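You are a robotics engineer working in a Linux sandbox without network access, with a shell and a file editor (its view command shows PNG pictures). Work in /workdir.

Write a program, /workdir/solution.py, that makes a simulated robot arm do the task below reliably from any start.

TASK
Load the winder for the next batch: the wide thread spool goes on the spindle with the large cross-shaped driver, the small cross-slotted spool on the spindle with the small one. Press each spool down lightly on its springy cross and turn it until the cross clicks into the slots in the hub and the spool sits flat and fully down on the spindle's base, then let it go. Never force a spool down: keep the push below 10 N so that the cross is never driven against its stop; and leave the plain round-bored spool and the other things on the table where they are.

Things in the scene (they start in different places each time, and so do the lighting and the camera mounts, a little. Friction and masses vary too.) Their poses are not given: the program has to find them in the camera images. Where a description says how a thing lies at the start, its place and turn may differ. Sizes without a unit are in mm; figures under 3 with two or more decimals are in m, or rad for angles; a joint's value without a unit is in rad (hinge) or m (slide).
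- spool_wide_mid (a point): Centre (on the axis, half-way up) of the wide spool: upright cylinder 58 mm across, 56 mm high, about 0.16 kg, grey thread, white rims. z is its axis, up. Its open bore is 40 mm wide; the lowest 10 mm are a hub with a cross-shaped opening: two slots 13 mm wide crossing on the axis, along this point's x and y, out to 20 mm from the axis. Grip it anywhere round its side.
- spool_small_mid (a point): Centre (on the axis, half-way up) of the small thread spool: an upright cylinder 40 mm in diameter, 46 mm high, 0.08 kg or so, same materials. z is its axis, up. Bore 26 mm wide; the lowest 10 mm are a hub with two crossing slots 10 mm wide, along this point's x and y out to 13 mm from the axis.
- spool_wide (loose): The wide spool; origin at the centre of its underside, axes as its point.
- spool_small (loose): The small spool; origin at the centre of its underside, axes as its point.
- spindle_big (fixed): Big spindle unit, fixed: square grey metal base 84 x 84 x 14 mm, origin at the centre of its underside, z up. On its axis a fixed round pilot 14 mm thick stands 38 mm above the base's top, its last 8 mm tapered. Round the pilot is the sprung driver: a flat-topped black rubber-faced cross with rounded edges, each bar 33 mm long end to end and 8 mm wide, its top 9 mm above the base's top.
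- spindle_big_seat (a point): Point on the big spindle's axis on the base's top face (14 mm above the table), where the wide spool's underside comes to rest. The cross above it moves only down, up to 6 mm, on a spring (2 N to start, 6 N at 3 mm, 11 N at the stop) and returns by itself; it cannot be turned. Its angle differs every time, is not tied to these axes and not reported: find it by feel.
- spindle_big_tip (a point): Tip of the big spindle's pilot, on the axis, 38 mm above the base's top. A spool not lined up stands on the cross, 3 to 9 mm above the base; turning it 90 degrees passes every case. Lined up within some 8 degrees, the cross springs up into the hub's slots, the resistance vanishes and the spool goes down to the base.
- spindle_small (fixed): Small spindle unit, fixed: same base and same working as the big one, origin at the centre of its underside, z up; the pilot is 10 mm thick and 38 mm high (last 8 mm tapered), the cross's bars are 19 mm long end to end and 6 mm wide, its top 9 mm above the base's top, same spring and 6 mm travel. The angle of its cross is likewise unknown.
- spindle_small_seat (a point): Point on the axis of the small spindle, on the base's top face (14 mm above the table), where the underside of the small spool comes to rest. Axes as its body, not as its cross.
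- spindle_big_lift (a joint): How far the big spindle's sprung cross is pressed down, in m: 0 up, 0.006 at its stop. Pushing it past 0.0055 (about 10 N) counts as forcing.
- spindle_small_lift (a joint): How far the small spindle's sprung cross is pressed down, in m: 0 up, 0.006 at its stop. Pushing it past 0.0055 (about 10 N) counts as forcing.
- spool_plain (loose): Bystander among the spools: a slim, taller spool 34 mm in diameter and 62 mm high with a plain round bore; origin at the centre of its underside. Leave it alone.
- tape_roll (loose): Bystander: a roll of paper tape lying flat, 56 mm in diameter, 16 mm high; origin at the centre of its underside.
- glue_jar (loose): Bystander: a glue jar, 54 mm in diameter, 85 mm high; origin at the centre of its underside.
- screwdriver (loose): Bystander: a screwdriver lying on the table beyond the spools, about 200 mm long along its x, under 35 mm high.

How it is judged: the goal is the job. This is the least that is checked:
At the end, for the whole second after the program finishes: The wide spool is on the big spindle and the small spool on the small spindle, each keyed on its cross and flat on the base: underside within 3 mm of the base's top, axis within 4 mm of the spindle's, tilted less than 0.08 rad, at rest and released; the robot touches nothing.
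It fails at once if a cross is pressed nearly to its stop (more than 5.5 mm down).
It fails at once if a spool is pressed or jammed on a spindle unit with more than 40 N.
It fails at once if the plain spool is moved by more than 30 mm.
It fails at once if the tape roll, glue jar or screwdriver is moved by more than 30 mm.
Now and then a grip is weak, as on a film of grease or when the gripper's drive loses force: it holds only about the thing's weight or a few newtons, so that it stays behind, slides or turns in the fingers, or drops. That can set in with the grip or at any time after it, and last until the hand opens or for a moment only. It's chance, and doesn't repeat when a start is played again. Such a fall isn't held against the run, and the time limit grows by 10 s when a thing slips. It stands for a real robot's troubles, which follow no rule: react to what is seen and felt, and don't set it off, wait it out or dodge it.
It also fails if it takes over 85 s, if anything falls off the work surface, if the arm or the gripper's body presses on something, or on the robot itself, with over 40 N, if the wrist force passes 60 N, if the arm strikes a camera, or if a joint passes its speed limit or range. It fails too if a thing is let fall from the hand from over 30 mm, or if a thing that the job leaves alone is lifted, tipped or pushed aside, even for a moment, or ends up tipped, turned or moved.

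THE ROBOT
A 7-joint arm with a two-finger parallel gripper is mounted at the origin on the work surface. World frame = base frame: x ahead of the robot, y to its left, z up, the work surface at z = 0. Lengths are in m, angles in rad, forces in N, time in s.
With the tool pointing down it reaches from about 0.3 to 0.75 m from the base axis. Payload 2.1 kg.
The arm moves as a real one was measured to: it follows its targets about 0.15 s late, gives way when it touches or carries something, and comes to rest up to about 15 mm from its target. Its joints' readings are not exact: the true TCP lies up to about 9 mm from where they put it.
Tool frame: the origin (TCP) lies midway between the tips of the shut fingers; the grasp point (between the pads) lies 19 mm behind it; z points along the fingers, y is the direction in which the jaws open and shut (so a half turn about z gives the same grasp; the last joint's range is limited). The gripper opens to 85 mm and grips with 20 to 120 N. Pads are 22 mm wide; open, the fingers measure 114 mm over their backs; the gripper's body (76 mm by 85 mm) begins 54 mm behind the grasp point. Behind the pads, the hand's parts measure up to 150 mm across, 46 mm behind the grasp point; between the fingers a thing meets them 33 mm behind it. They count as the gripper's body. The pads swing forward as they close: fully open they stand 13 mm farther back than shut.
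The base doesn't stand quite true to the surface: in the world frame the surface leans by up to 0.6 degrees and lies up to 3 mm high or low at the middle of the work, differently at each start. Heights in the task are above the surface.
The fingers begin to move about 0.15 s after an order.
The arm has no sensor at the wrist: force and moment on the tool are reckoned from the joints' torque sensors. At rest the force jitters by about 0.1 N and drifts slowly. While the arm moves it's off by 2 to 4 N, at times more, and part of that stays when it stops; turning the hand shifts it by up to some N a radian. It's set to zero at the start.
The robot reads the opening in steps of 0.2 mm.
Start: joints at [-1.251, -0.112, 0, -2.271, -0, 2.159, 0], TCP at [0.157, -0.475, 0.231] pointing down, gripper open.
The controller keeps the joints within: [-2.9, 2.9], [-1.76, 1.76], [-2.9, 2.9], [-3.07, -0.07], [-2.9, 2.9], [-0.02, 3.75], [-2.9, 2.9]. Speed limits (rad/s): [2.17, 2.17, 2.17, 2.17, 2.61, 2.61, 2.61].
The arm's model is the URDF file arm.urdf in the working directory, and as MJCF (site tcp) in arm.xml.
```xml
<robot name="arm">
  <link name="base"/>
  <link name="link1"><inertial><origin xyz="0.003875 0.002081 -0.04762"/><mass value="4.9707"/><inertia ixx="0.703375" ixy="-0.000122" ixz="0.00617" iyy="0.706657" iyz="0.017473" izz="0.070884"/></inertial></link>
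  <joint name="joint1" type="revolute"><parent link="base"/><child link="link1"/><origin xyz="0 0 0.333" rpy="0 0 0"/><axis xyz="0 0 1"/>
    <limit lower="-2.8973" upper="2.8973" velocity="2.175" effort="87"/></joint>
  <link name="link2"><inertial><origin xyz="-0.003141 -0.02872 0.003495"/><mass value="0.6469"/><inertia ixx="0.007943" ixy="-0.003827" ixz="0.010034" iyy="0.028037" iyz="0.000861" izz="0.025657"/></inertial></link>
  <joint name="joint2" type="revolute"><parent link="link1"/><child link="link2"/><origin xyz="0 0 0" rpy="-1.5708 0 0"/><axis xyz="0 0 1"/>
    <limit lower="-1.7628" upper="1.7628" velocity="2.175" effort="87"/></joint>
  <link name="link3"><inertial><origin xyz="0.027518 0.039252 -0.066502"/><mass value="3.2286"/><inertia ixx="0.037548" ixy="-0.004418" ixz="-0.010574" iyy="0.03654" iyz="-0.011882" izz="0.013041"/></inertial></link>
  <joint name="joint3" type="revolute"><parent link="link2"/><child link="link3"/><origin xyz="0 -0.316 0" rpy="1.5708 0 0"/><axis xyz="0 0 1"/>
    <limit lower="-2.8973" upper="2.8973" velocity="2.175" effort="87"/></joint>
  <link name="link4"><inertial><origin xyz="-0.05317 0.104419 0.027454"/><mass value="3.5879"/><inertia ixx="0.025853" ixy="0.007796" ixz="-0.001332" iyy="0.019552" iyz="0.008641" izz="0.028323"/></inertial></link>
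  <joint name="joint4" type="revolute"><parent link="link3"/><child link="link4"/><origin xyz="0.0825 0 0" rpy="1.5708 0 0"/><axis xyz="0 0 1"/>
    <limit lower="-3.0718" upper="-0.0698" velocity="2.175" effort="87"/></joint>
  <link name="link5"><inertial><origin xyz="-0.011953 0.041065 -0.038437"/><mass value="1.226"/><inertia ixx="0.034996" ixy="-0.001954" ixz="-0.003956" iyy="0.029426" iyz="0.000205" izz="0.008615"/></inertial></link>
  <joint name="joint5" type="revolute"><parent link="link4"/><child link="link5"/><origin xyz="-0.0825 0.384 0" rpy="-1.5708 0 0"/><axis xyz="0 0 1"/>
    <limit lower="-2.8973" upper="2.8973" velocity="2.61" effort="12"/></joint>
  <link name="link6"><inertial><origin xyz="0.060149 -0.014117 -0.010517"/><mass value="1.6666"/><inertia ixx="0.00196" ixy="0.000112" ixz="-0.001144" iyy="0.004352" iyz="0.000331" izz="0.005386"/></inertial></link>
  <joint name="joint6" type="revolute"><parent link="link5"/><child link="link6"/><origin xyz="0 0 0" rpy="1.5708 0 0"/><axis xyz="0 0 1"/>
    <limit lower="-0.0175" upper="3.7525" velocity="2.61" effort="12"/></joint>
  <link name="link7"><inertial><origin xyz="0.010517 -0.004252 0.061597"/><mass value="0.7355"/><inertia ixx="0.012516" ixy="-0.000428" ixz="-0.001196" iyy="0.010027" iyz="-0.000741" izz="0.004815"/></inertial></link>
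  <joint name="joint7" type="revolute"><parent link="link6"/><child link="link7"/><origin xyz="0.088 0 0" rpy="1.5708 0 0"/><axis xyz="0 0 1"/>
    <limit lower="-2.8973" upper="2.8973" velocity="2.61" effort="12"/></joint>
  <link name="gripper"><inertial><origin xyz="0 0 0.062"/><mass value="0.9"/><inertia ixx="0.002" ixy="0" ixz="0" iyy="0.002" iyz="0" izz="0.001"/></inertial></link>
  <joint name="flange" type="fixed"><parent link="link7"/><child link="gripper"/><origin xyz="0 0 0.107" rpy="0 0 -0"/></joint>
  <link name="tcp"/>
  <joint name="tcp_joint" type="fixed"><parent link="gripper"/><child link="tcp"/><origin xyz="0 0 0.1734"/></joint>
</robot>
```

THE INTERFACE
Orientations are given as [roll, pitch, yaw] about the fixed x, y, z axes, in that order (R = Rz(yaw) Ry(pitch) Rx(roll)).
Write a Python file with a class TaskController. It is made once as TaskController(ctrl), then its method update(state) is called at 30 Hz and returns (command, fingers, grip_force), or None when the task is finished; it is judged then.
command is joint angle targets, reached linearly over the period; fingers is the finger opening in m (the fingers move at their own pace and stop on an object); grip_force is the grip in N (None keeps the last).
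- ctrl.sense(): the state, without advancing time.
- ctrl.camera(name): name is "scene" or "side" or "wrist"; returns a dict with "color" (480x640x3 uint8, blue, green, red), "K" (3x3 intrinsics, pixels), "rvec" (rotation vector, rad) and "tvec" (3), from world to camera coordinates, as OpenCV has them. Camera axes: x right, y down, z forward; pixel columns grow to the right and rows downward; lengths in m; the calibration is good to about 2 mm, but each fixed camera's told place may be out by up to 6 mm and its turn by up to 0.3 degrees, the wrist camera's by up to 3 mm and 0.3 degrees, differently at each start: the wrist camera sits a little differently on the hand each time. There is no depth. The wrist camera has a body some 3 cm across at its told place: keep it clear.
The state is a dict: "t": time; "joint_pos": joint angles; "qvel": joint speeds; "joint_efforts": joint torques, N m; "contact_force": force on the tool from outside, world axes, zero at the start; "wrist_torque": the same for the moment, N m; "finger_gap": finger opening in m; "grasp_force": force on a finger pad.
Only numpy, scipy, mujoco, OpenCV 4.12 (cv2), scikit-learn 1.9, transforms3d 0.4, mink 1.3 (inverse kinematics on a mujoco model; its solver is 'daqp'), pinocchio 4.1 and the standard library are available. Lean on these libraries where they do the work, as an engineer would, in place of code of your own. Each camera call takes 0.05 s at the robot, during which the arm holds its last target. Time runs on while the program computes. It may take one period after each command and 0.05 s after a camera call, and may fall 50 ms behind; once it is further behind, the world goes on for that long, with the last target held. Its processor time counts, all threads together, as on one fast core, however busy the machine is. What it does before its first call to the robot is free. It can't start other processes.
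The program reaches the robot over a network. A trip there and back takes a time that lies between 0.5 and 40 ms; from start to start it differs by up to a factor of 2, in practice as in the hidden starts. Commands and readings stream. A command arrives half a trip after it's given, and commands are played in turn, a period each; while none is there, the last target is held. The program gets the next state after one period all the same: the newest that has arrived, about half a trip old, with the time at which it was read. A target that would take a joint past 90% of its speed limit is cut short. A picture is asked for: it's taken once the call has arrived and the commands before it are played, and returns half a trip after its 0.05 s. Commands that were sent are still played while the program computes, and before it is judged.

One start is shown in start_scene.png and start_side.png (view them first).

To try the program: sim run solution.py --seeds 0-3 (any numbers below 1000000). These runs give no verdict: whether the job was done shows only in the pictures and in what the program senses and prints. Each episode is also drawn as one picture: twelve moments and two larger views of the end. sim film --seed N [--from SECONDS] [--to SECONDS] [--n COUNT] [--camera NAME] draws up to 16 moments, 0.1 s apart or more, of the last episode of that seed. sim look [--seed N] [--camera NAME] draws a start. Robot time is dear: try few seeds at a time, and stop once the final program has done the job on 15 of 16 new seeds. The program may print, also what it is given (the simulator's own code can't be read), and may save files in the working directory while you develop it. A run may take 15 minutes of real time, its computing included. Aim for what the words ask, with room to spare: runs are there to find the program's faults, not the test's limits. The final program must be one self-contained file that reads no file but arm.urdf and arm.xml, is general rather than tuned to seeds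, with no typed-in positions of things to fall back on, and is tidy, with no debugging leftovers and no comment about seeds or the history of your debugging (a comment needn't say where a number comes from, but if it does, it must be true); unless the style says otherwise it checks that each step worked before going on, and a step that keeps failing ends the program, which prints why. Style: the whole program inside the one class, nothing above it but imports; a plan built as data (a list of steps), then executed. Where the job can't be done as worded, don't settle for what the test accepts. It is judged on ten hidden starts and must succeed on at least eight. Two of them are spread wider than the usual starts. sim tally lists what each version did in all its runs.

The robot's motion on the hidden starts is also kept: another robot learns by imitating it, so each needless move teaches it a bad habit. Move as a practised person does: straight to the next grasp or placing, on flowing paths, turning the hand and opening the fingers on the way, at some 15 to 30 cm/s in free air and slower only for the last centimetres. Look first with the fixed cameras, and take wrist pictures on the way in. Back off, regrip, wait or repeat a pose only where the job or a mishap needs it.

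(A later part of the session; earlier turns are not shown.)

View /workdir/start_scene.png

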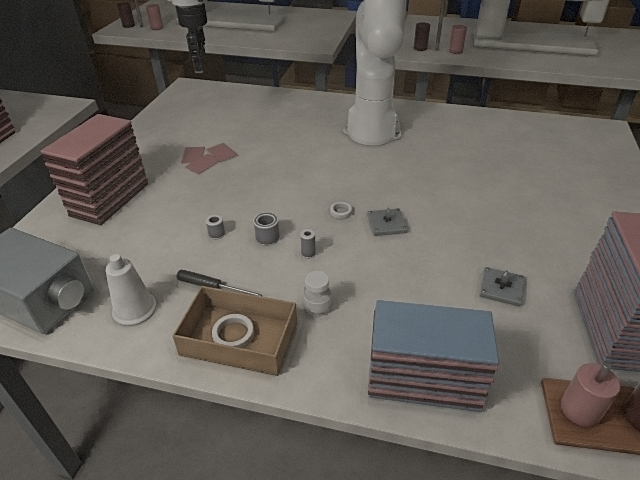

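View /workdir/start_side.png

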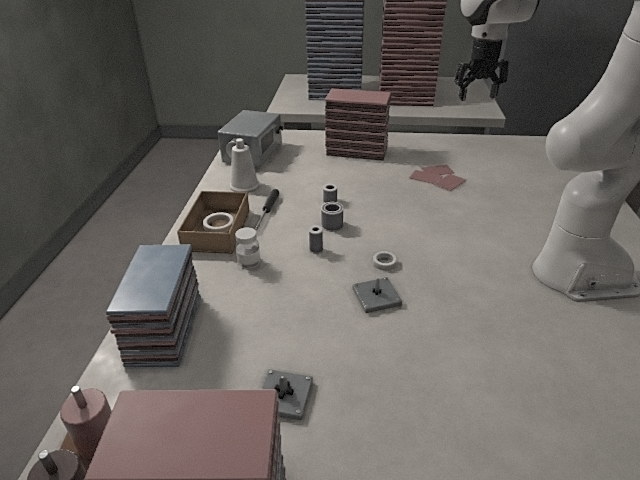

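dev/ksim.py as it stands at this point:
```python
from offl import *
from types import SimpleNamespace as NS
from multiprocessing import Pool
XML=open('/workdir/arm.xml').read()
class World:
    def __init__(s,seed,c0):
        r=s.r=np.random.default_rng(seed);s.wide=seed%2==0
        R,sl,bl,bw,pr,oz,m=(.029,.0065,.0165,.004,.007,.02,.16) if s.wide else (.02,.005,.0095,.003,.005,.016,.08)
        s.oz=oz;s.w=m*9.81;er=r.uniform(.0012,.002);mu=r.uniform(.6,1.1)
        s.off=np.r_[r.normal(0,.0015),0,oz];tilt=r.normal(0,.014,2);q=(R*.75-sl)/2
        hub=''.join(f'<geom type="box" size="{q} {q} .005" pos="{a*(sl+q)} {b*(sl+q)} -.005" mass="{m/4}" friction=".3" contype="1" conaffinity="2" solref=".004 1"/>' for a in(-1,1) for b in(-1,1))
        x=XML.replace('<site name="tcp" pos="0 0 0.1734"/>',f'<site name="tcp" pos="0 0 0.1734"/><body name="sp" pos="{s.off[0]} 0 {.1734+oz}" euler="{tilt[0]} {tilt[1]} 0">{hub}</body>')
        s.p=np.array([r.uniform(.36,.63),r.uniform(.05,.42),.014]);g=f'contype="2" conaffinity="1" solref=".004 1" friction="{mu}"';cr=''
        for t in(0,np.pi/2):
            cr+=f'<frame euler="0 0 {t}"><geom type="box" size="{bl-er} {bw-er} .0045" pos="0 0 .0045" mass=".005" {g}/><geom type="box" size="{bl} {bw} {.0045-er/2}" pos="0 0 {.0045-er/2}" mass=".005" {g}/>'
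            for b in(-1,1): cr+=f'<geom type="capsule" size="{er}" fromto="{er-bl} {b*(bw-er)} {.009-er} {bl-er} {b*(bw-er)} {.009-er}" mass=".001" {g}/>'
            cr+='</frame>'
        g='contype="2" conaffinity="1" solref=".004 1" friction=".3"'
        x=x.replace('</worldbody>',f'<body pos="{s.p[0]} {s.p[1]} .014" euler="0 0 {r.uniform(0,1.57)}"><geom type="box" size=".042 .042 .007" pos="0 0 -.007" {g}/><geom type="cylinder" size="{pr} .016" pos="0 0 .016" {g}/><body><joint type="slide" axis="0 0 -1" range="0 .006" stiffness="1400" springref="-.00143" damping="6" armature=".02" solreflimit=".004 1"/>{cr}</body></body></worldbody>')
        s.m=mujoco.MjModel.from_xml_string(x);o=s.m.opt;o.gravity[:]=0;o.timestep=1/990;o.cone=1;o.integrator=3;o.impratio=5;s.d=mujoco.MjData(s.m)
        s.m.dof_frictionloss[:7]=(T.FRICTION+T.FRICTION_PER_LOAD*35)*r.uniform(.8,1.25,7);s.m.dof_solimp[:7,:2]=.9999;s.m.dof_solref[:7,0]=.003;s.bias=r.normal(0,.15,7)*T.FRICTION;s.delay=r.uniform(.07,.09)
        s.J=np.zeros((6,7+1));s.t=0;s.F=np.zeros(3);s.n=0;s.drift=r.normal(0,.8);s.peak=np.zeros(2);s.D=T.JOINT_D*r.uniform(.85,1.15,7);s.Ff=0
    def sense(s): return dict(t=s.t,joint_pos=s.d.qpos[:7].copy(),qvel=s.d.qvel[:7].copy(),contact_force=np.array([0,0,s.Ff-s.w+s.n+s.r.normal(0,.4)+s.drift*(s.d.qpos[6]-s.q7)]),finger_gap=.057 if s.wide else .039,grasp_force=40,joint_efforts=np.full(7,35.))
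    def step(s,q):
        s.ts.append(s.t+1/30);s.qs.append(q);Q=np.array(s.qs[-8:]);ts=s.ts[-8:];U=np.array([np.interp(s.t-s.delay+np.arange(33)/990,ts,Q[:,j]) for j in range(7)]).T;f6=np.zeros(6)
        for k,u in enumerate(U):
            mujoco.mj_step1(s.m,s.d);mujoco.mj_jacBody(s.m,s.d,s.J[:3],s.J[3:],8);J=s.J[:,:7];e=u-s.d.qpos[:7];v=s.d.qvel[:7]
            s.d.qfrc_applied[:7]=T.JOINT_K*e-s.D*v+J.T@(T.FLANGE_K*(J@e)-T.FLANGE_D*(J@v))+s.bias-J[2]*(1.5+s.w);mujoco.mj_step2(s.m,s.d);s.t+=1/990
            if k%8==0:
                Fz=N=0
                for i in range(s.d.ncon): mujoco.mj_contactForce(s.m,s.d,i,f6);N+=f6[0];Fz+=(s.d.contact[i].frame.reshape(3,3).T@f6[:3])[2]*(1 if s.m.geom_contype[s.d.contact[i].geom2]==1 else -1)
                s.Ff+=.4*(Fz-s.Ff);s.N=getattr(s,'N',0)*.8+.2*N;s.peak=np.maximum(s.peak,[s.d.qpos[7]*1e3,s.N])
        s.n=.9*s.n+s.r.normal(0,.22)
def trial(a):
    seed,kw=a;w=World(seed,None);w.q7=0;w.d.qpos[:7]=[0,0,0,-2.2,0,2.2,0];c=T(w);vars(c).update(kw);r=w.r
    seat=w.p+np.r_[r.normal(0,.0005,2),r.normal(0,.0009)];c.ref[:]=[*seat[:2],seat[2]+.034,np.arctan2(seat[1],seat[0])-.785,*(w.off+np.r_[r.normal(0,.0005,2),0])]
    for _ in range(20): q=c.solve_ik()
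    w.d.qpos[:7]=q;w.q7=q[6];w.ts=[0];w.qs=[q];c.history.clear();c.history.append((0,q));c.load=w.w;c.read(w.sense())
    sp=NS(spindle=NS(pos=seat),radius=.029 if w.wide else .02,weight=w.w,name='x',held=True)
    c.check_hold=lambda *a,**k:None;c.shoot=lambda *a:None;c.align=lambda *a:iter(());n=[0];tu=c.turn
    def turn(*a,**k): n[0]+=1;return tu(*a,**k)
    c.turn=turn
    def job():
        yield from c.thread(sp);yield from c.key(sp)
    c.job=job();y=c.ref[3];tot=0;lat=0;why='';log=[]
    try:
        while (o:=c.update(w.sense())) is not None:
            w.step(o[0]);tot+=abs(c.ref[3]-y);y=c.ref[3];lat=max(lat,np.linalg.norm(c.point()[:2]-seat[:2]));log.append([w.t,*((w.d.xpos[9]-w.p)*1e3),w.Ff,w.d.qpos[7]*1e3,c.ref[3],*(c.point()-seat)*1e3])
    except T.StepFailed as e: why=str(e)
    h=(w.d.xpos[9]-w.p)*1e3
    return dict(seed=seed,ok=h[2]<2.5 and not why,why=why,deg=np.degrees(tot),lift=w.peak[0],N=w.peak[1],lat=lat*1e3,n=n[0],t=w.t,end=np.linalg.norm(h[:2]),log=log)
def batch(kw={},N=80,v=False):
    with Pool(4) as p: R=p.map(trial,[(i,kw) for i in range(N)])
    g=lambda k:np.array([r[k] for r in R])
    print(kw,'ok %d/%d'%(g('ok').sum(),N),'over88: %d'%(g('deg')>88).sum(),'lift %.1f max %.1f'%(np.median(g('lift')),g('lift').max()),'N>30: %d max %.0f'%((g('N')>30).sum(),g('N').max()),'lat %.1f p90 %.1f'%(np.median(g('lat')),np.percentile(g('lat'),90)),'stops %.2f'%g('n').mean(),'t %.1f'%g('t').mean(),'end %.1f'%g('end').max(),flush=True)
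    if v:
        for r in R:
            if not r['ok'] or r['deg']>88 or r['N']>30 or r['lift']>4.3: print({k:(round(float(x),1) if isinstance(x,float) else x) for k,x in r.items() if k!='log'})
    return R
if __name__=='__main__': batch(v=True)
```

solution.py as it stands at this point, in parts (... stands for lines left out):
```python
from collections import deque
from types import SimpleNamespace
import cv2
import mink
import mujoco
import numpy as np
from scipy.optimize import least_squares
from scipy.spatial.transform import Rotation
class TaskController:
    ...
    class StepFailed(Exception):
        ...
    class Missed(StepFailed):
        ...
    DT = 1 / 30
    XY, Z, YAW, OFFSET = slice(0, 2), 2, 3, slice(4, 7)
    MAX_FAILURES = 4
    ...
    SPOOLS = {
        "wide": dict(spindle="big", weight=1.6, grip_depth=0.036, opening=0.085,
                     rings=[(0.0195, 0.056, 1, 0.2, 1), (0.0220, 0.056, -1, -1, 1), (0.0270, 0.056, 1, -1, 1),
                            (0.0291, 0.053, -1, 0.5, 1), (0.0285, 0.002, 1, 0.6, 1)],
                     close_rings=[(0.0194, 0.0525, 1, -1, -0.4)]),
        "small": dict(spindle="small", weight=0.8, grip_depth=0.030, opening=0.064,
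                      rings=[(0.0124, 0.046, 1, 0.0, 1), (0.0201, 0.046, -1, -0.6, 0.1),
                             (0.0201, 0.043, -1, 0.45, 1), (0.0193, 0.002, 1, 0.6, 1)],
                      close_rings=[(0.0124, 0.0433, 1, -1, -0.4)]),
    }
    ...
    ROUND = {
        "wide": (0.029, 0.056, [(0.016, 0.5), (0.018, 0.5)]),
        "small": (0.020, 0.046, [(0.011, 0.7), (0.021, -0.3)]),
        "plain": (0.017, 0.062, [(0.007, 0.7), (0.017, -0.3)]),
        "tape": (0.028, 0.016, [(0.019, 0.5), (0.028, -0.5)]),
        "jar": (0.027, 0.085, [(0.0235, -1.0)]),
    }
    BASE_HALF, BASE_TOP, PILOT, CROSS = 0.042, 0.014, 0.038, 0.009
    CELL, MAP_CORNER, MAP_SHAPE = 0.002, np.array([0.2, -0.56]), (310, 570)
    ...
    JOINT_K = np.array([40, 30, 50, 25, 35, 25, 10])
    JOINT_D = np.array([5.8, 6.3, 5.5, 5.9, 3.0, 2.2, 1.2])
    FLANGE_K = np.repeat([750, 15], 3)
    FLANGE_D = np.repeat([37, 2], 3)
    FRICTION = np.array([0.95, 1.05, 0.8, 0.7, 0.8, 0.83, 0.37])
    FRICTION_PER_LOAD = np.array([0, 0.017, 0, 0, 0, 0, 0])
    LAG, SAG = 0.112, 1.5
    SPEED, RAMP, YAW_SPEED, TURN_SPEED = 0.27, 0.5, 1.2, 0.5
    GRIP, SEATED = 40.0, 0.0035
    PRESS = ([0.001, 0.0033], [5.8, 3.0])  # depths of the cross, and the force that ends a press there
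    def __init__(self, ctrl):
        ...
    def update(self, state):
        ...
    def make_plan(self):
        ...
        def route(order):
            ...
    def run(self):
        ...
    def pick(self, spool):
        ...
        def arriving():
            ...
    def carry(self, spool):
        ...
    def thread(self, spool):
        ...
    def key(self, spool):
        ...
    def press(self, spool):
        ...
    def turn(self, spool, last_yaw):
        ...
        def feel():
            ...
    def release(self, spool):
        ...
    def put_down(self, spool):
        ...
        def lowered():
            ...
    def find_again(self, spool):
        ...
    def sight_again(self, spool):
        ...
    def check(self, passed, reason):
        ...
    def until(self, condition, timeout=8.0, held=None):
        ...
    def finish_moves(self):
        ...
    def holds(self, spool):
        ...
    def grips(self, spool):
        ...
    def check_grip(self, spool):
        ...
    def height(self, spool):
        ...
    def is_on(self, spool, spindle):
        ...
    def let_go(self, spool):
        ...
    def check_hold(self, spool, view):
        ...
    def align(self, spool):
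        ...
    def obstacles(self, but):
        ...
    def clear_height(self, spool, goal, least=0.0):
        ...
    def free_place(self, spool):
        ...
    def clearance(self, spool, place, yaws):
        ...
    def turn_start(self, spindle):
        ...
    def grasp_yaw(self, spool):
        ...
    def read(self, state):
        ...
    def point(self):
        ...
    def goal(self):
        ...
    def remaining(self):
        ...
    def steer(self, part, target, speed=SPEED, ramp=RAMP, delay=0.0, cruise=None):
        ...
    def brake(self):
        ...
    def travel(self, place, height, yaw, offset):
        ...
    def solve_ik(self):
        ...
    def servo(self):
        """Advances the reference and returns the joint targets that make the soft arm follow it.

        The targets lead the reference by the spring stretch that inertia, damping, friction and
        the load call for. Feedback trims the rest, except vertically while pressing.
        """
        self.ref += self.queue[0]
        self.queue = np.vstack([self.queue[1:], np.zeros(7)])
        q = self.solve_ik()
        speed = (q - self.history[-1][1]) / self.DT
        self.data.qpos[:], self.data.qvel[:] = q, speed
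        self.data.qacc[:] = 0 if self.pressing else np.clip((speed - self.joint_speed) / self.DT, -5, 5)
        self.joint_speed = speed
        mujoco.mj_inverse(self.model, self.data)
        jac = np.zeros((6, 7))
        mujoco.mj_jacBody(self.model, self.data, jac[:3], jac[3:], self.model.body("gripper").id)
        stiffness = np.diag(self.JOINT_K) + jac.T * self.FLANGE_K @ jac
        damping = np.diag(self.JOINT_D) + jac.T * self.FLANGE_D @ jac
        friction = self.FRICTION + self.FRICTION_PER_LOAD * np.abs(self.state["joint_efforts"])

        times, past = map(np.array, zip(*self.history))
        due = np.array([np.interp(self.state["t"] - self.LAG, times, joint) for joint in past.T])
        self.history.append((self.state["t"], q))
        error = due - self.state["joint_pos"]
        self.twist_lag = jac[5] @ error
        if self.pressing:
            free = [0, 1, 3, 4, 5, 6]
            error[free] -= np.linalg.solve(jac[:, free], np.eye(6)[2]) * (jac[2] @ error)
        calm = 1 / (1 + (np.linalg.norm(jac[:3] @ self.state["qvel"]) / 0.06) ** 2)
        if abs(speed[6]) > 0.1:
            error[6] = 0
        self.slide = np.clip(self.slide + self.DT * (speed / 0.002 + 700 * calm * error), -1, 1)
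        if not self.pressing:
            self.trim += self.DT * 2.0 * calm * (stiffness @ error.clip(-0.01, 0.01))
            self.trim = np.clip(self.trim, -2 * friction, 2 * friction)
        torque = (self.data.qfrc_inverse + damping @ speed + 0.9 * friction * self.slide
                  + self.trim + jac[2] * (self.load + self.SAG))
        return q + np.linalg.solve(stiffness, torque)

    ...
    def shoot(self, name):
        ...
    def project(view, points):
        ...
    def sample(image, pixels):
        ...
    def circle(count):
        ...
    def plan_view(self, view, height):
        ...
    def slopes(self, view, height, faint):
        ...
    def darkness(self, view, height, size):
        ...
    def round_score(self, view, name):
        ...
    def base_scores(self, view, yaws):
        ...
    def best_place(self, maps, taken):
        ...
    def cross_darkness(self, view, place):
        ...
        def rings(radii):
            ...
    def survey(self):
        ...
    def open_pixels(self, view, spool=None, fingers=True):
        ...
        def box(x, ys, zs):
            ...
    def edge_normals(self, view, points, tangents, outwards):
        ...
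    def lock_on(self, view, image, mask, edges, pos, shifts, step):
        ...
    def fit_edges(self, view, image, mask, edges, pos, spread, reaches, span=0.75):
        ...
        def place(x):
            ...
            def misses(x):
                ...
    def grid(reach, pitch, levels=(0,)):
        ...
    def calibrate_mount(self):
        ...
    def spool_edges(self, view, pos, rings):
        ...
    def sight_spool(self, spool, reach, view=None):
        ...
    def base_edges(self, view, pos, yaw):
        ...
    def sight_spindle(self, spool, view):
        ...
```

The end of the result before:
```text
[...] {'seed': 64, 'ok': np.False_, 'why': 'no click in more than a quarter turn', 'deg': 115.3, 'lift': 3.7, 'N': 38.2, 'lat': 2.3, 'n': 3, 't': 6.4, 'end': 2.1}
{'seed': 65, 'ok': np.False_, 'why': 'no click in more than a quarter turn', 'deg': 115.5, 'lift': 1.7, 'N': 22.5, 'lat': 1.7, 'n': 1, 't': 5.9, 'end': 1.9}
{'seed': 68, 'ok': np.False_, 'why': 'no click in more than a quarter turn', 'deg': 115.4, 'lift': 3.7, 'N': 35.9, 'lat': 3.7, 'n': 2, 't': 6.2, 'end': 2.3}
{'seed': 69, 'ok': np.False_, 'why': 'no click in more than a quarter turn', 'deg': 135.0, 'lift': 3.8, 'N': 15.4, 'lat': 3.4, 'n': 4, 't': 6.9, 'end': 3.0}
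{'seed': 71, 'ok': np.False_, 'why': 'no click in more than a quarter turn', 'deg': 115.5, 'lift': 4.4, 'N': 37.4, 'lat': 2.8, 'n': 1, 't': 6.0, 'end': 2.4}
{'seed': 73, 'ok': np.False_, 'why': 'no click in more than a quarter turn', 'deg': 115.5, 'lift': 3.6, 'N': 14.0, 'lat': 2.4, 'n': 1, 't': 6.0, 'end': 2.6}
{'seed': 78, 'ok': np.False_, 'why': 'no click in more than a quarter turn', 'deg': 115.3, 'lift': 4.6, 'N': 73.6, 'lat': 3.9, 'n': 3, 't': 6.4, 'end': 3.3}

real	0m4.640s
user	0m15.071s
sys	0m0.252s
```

```bash
cd /workdir; python - <<'E'
exec(open('dev/ed.py').read())
rep("700 * calm * error","(self.ks if self.pressing else 700) * calm * error")
rep("        if not self.pressing:\n            self.trim += self.DT * 2.0 *","        if True:\n            self.trim += self.DT * (self.ki if self.pressing else 2.0) *")
rep("        return q + np.linalg.solve(stiffness, torque)","        return q + np.linalg.solve(stiffness, torque) + self.kp * self.pressing * error")
rep("    LAG, SAG","    ks, ki, kp = 700, 0, 0\n    LAG, SAG")
save()
t=open('dev/ksim.py').read().replace("def __init__(s,seed,c0):","def __init__(s,seed,c0):\n        s.kw=c0").replace("tilt=r.normal(0,.014,2)","tilt=r.normal(0,.014,2)*c0.get('tilt',1)").replace("World(seed,None)","World(seed,kw)").replace("seat[2]+.034","seat[2]+.026").replace('size="{pr} .016" pos="0 0 .016"','size="{pr} .02" pos="0 0 .02"').replace("r.normal(0,.0005,2),r.normal","r.normal(0,.0004,2),r.normal").replace("r.normal(0,.0005,2),0]","r.normal(0,.0004,2),0]")
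open('dev/ksim.py','w').write(t)
E
cd dev; OMP_NUM_THREADS=1 python - <<'E'
from ksim import *
for kw in [{},dict(tilt=.1),dict(tilt=.4),dict(ks=3000),dict(ki=2),dict(ki=4),dict(kp=.7),dict(kp=1.4),dict(kp=1,ki=3),dict(kp=1,ki=3,ks=2000),dict(kp=1.5,ki=6,ks=2000),dict(TURN_SPEED=.3),dict(PRESS=([.0005,.002],[3.6,2.5])),dict(kp=1,ki=3,ks=2000,tilt=.3),dict(kp=1,ki=3,ks=2000,TURN_SPEED=.35)]: batch(kw,120)
E
```

```text
{} ok 96/120 over88: 23 lift 2.9 max 5.8 N>30: 29 max 453 lat 2.3 p90 3.5 stops 1.22 t 3.7 end 4.1
{'tilt': 0.1} ok 91/120 over88: 28 lift 2.9 max 5.6 N>30: 27 max 466 lat 2.4 p90 3.4 stops 1.20 t 3.8 end 3.9
{'tilt': 0.4} ok 98/120 over88: 20 lift 2.8 max 6.1 N>30: 30 max 355 lat 2.3 p90 3.4 stops 1.19 t 3.7 end 4.4
{'ks': 3000} ok 106/120 over88: 15 lift 2.8 max 5.0 N>30: 29 max 455 lat 2.2 p90 3.2 stops 1.20 t 3.6 end 3.6
{'ki': 2} ok 108/120 over88: 9 lift 2.8 max 5.6 N>30: 21 max 554 lat 2.3 p90 3.2 stops 1.28 t 3.4 end 3.1
{'ki': 4} ok 110/120 over88: 7 lift 2.8 max 5.2 N>30: 18 max 614 lat 2.3 p90 3.2 stops 1.23 t 3.4 end 2.6
{'kp': 0.7} ok 108/120 over88: 13 lift 2.8 max 5.3 N>30: 28 max 491 lat 2.2 p90 3.2 stops 1.22 t 3.5 end 3.6
{'kp': 1.4} ok 113/120 over88: 5 lift 2.8 max 5.1 N>30: 31 max 586 lat 2.1 p90 2.8 stops 1.31 t 3.4 end 2.0
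{'kp': 1, 'ki': 3} ok 113/120 over88: 4 lift 2.8 max 5.7 N>30: 16 max 616 lat 2.2 p90 3.0 stops 1.40 t 3.4 end 2.4
{'kp': 1, 'ki': 3, 'ks': 2000} ok 113/120 over88: 6 lift 2.9 max 5.8 N>30: 19 max 611 lat 2.1 p90 3.0 stops 1.40 t 3.5 end 2.7
{'kp': 1.5, 'ki': 6, 'ks': 2000} ok 117/120 over88: 6 lift 2.8 max 5.9 N>30: 20 max 567 lat 2.0 p90 2.8 stops 1.52 t 3.4 end 2.4
{'TURN_SPEED': 0.3} ok 110/120 over88: 10 lift 2.8 max 5.4 N>30: 18 max 168 lat 2.2 p90 3.2 stops 0.98 t 4.2 end 3.8
{'PRESS': ([0.0005, 0.002], [3.6, 2.5])} ok 99/120 over88: 18 lift 1.7 max 4.2 N>30: 20 max 453 lat 2.0 p90 3.1 stops 1.27 t 3.6 end 3.6
{'kp': 1, 'ki': 3, 'ks': 2000, 'tilt': 0.3} ok 114/120 over88: 4 lift 2.8 max 5.3 N>30: 14 max 359 lat 2.0 p90 2.8 stops 1.25 t 3.4 end 3.8
{'kp': 1, 'ki': 3, 'ks': 2000, 'TURN_SPEED': 0.35} ok 113/120 over88: 2 lift 2.8 max 5.0 N>30: 19 max 202 lat 2.0 p90 2.7 stops 1.23 t 3.8 end 2.5
```

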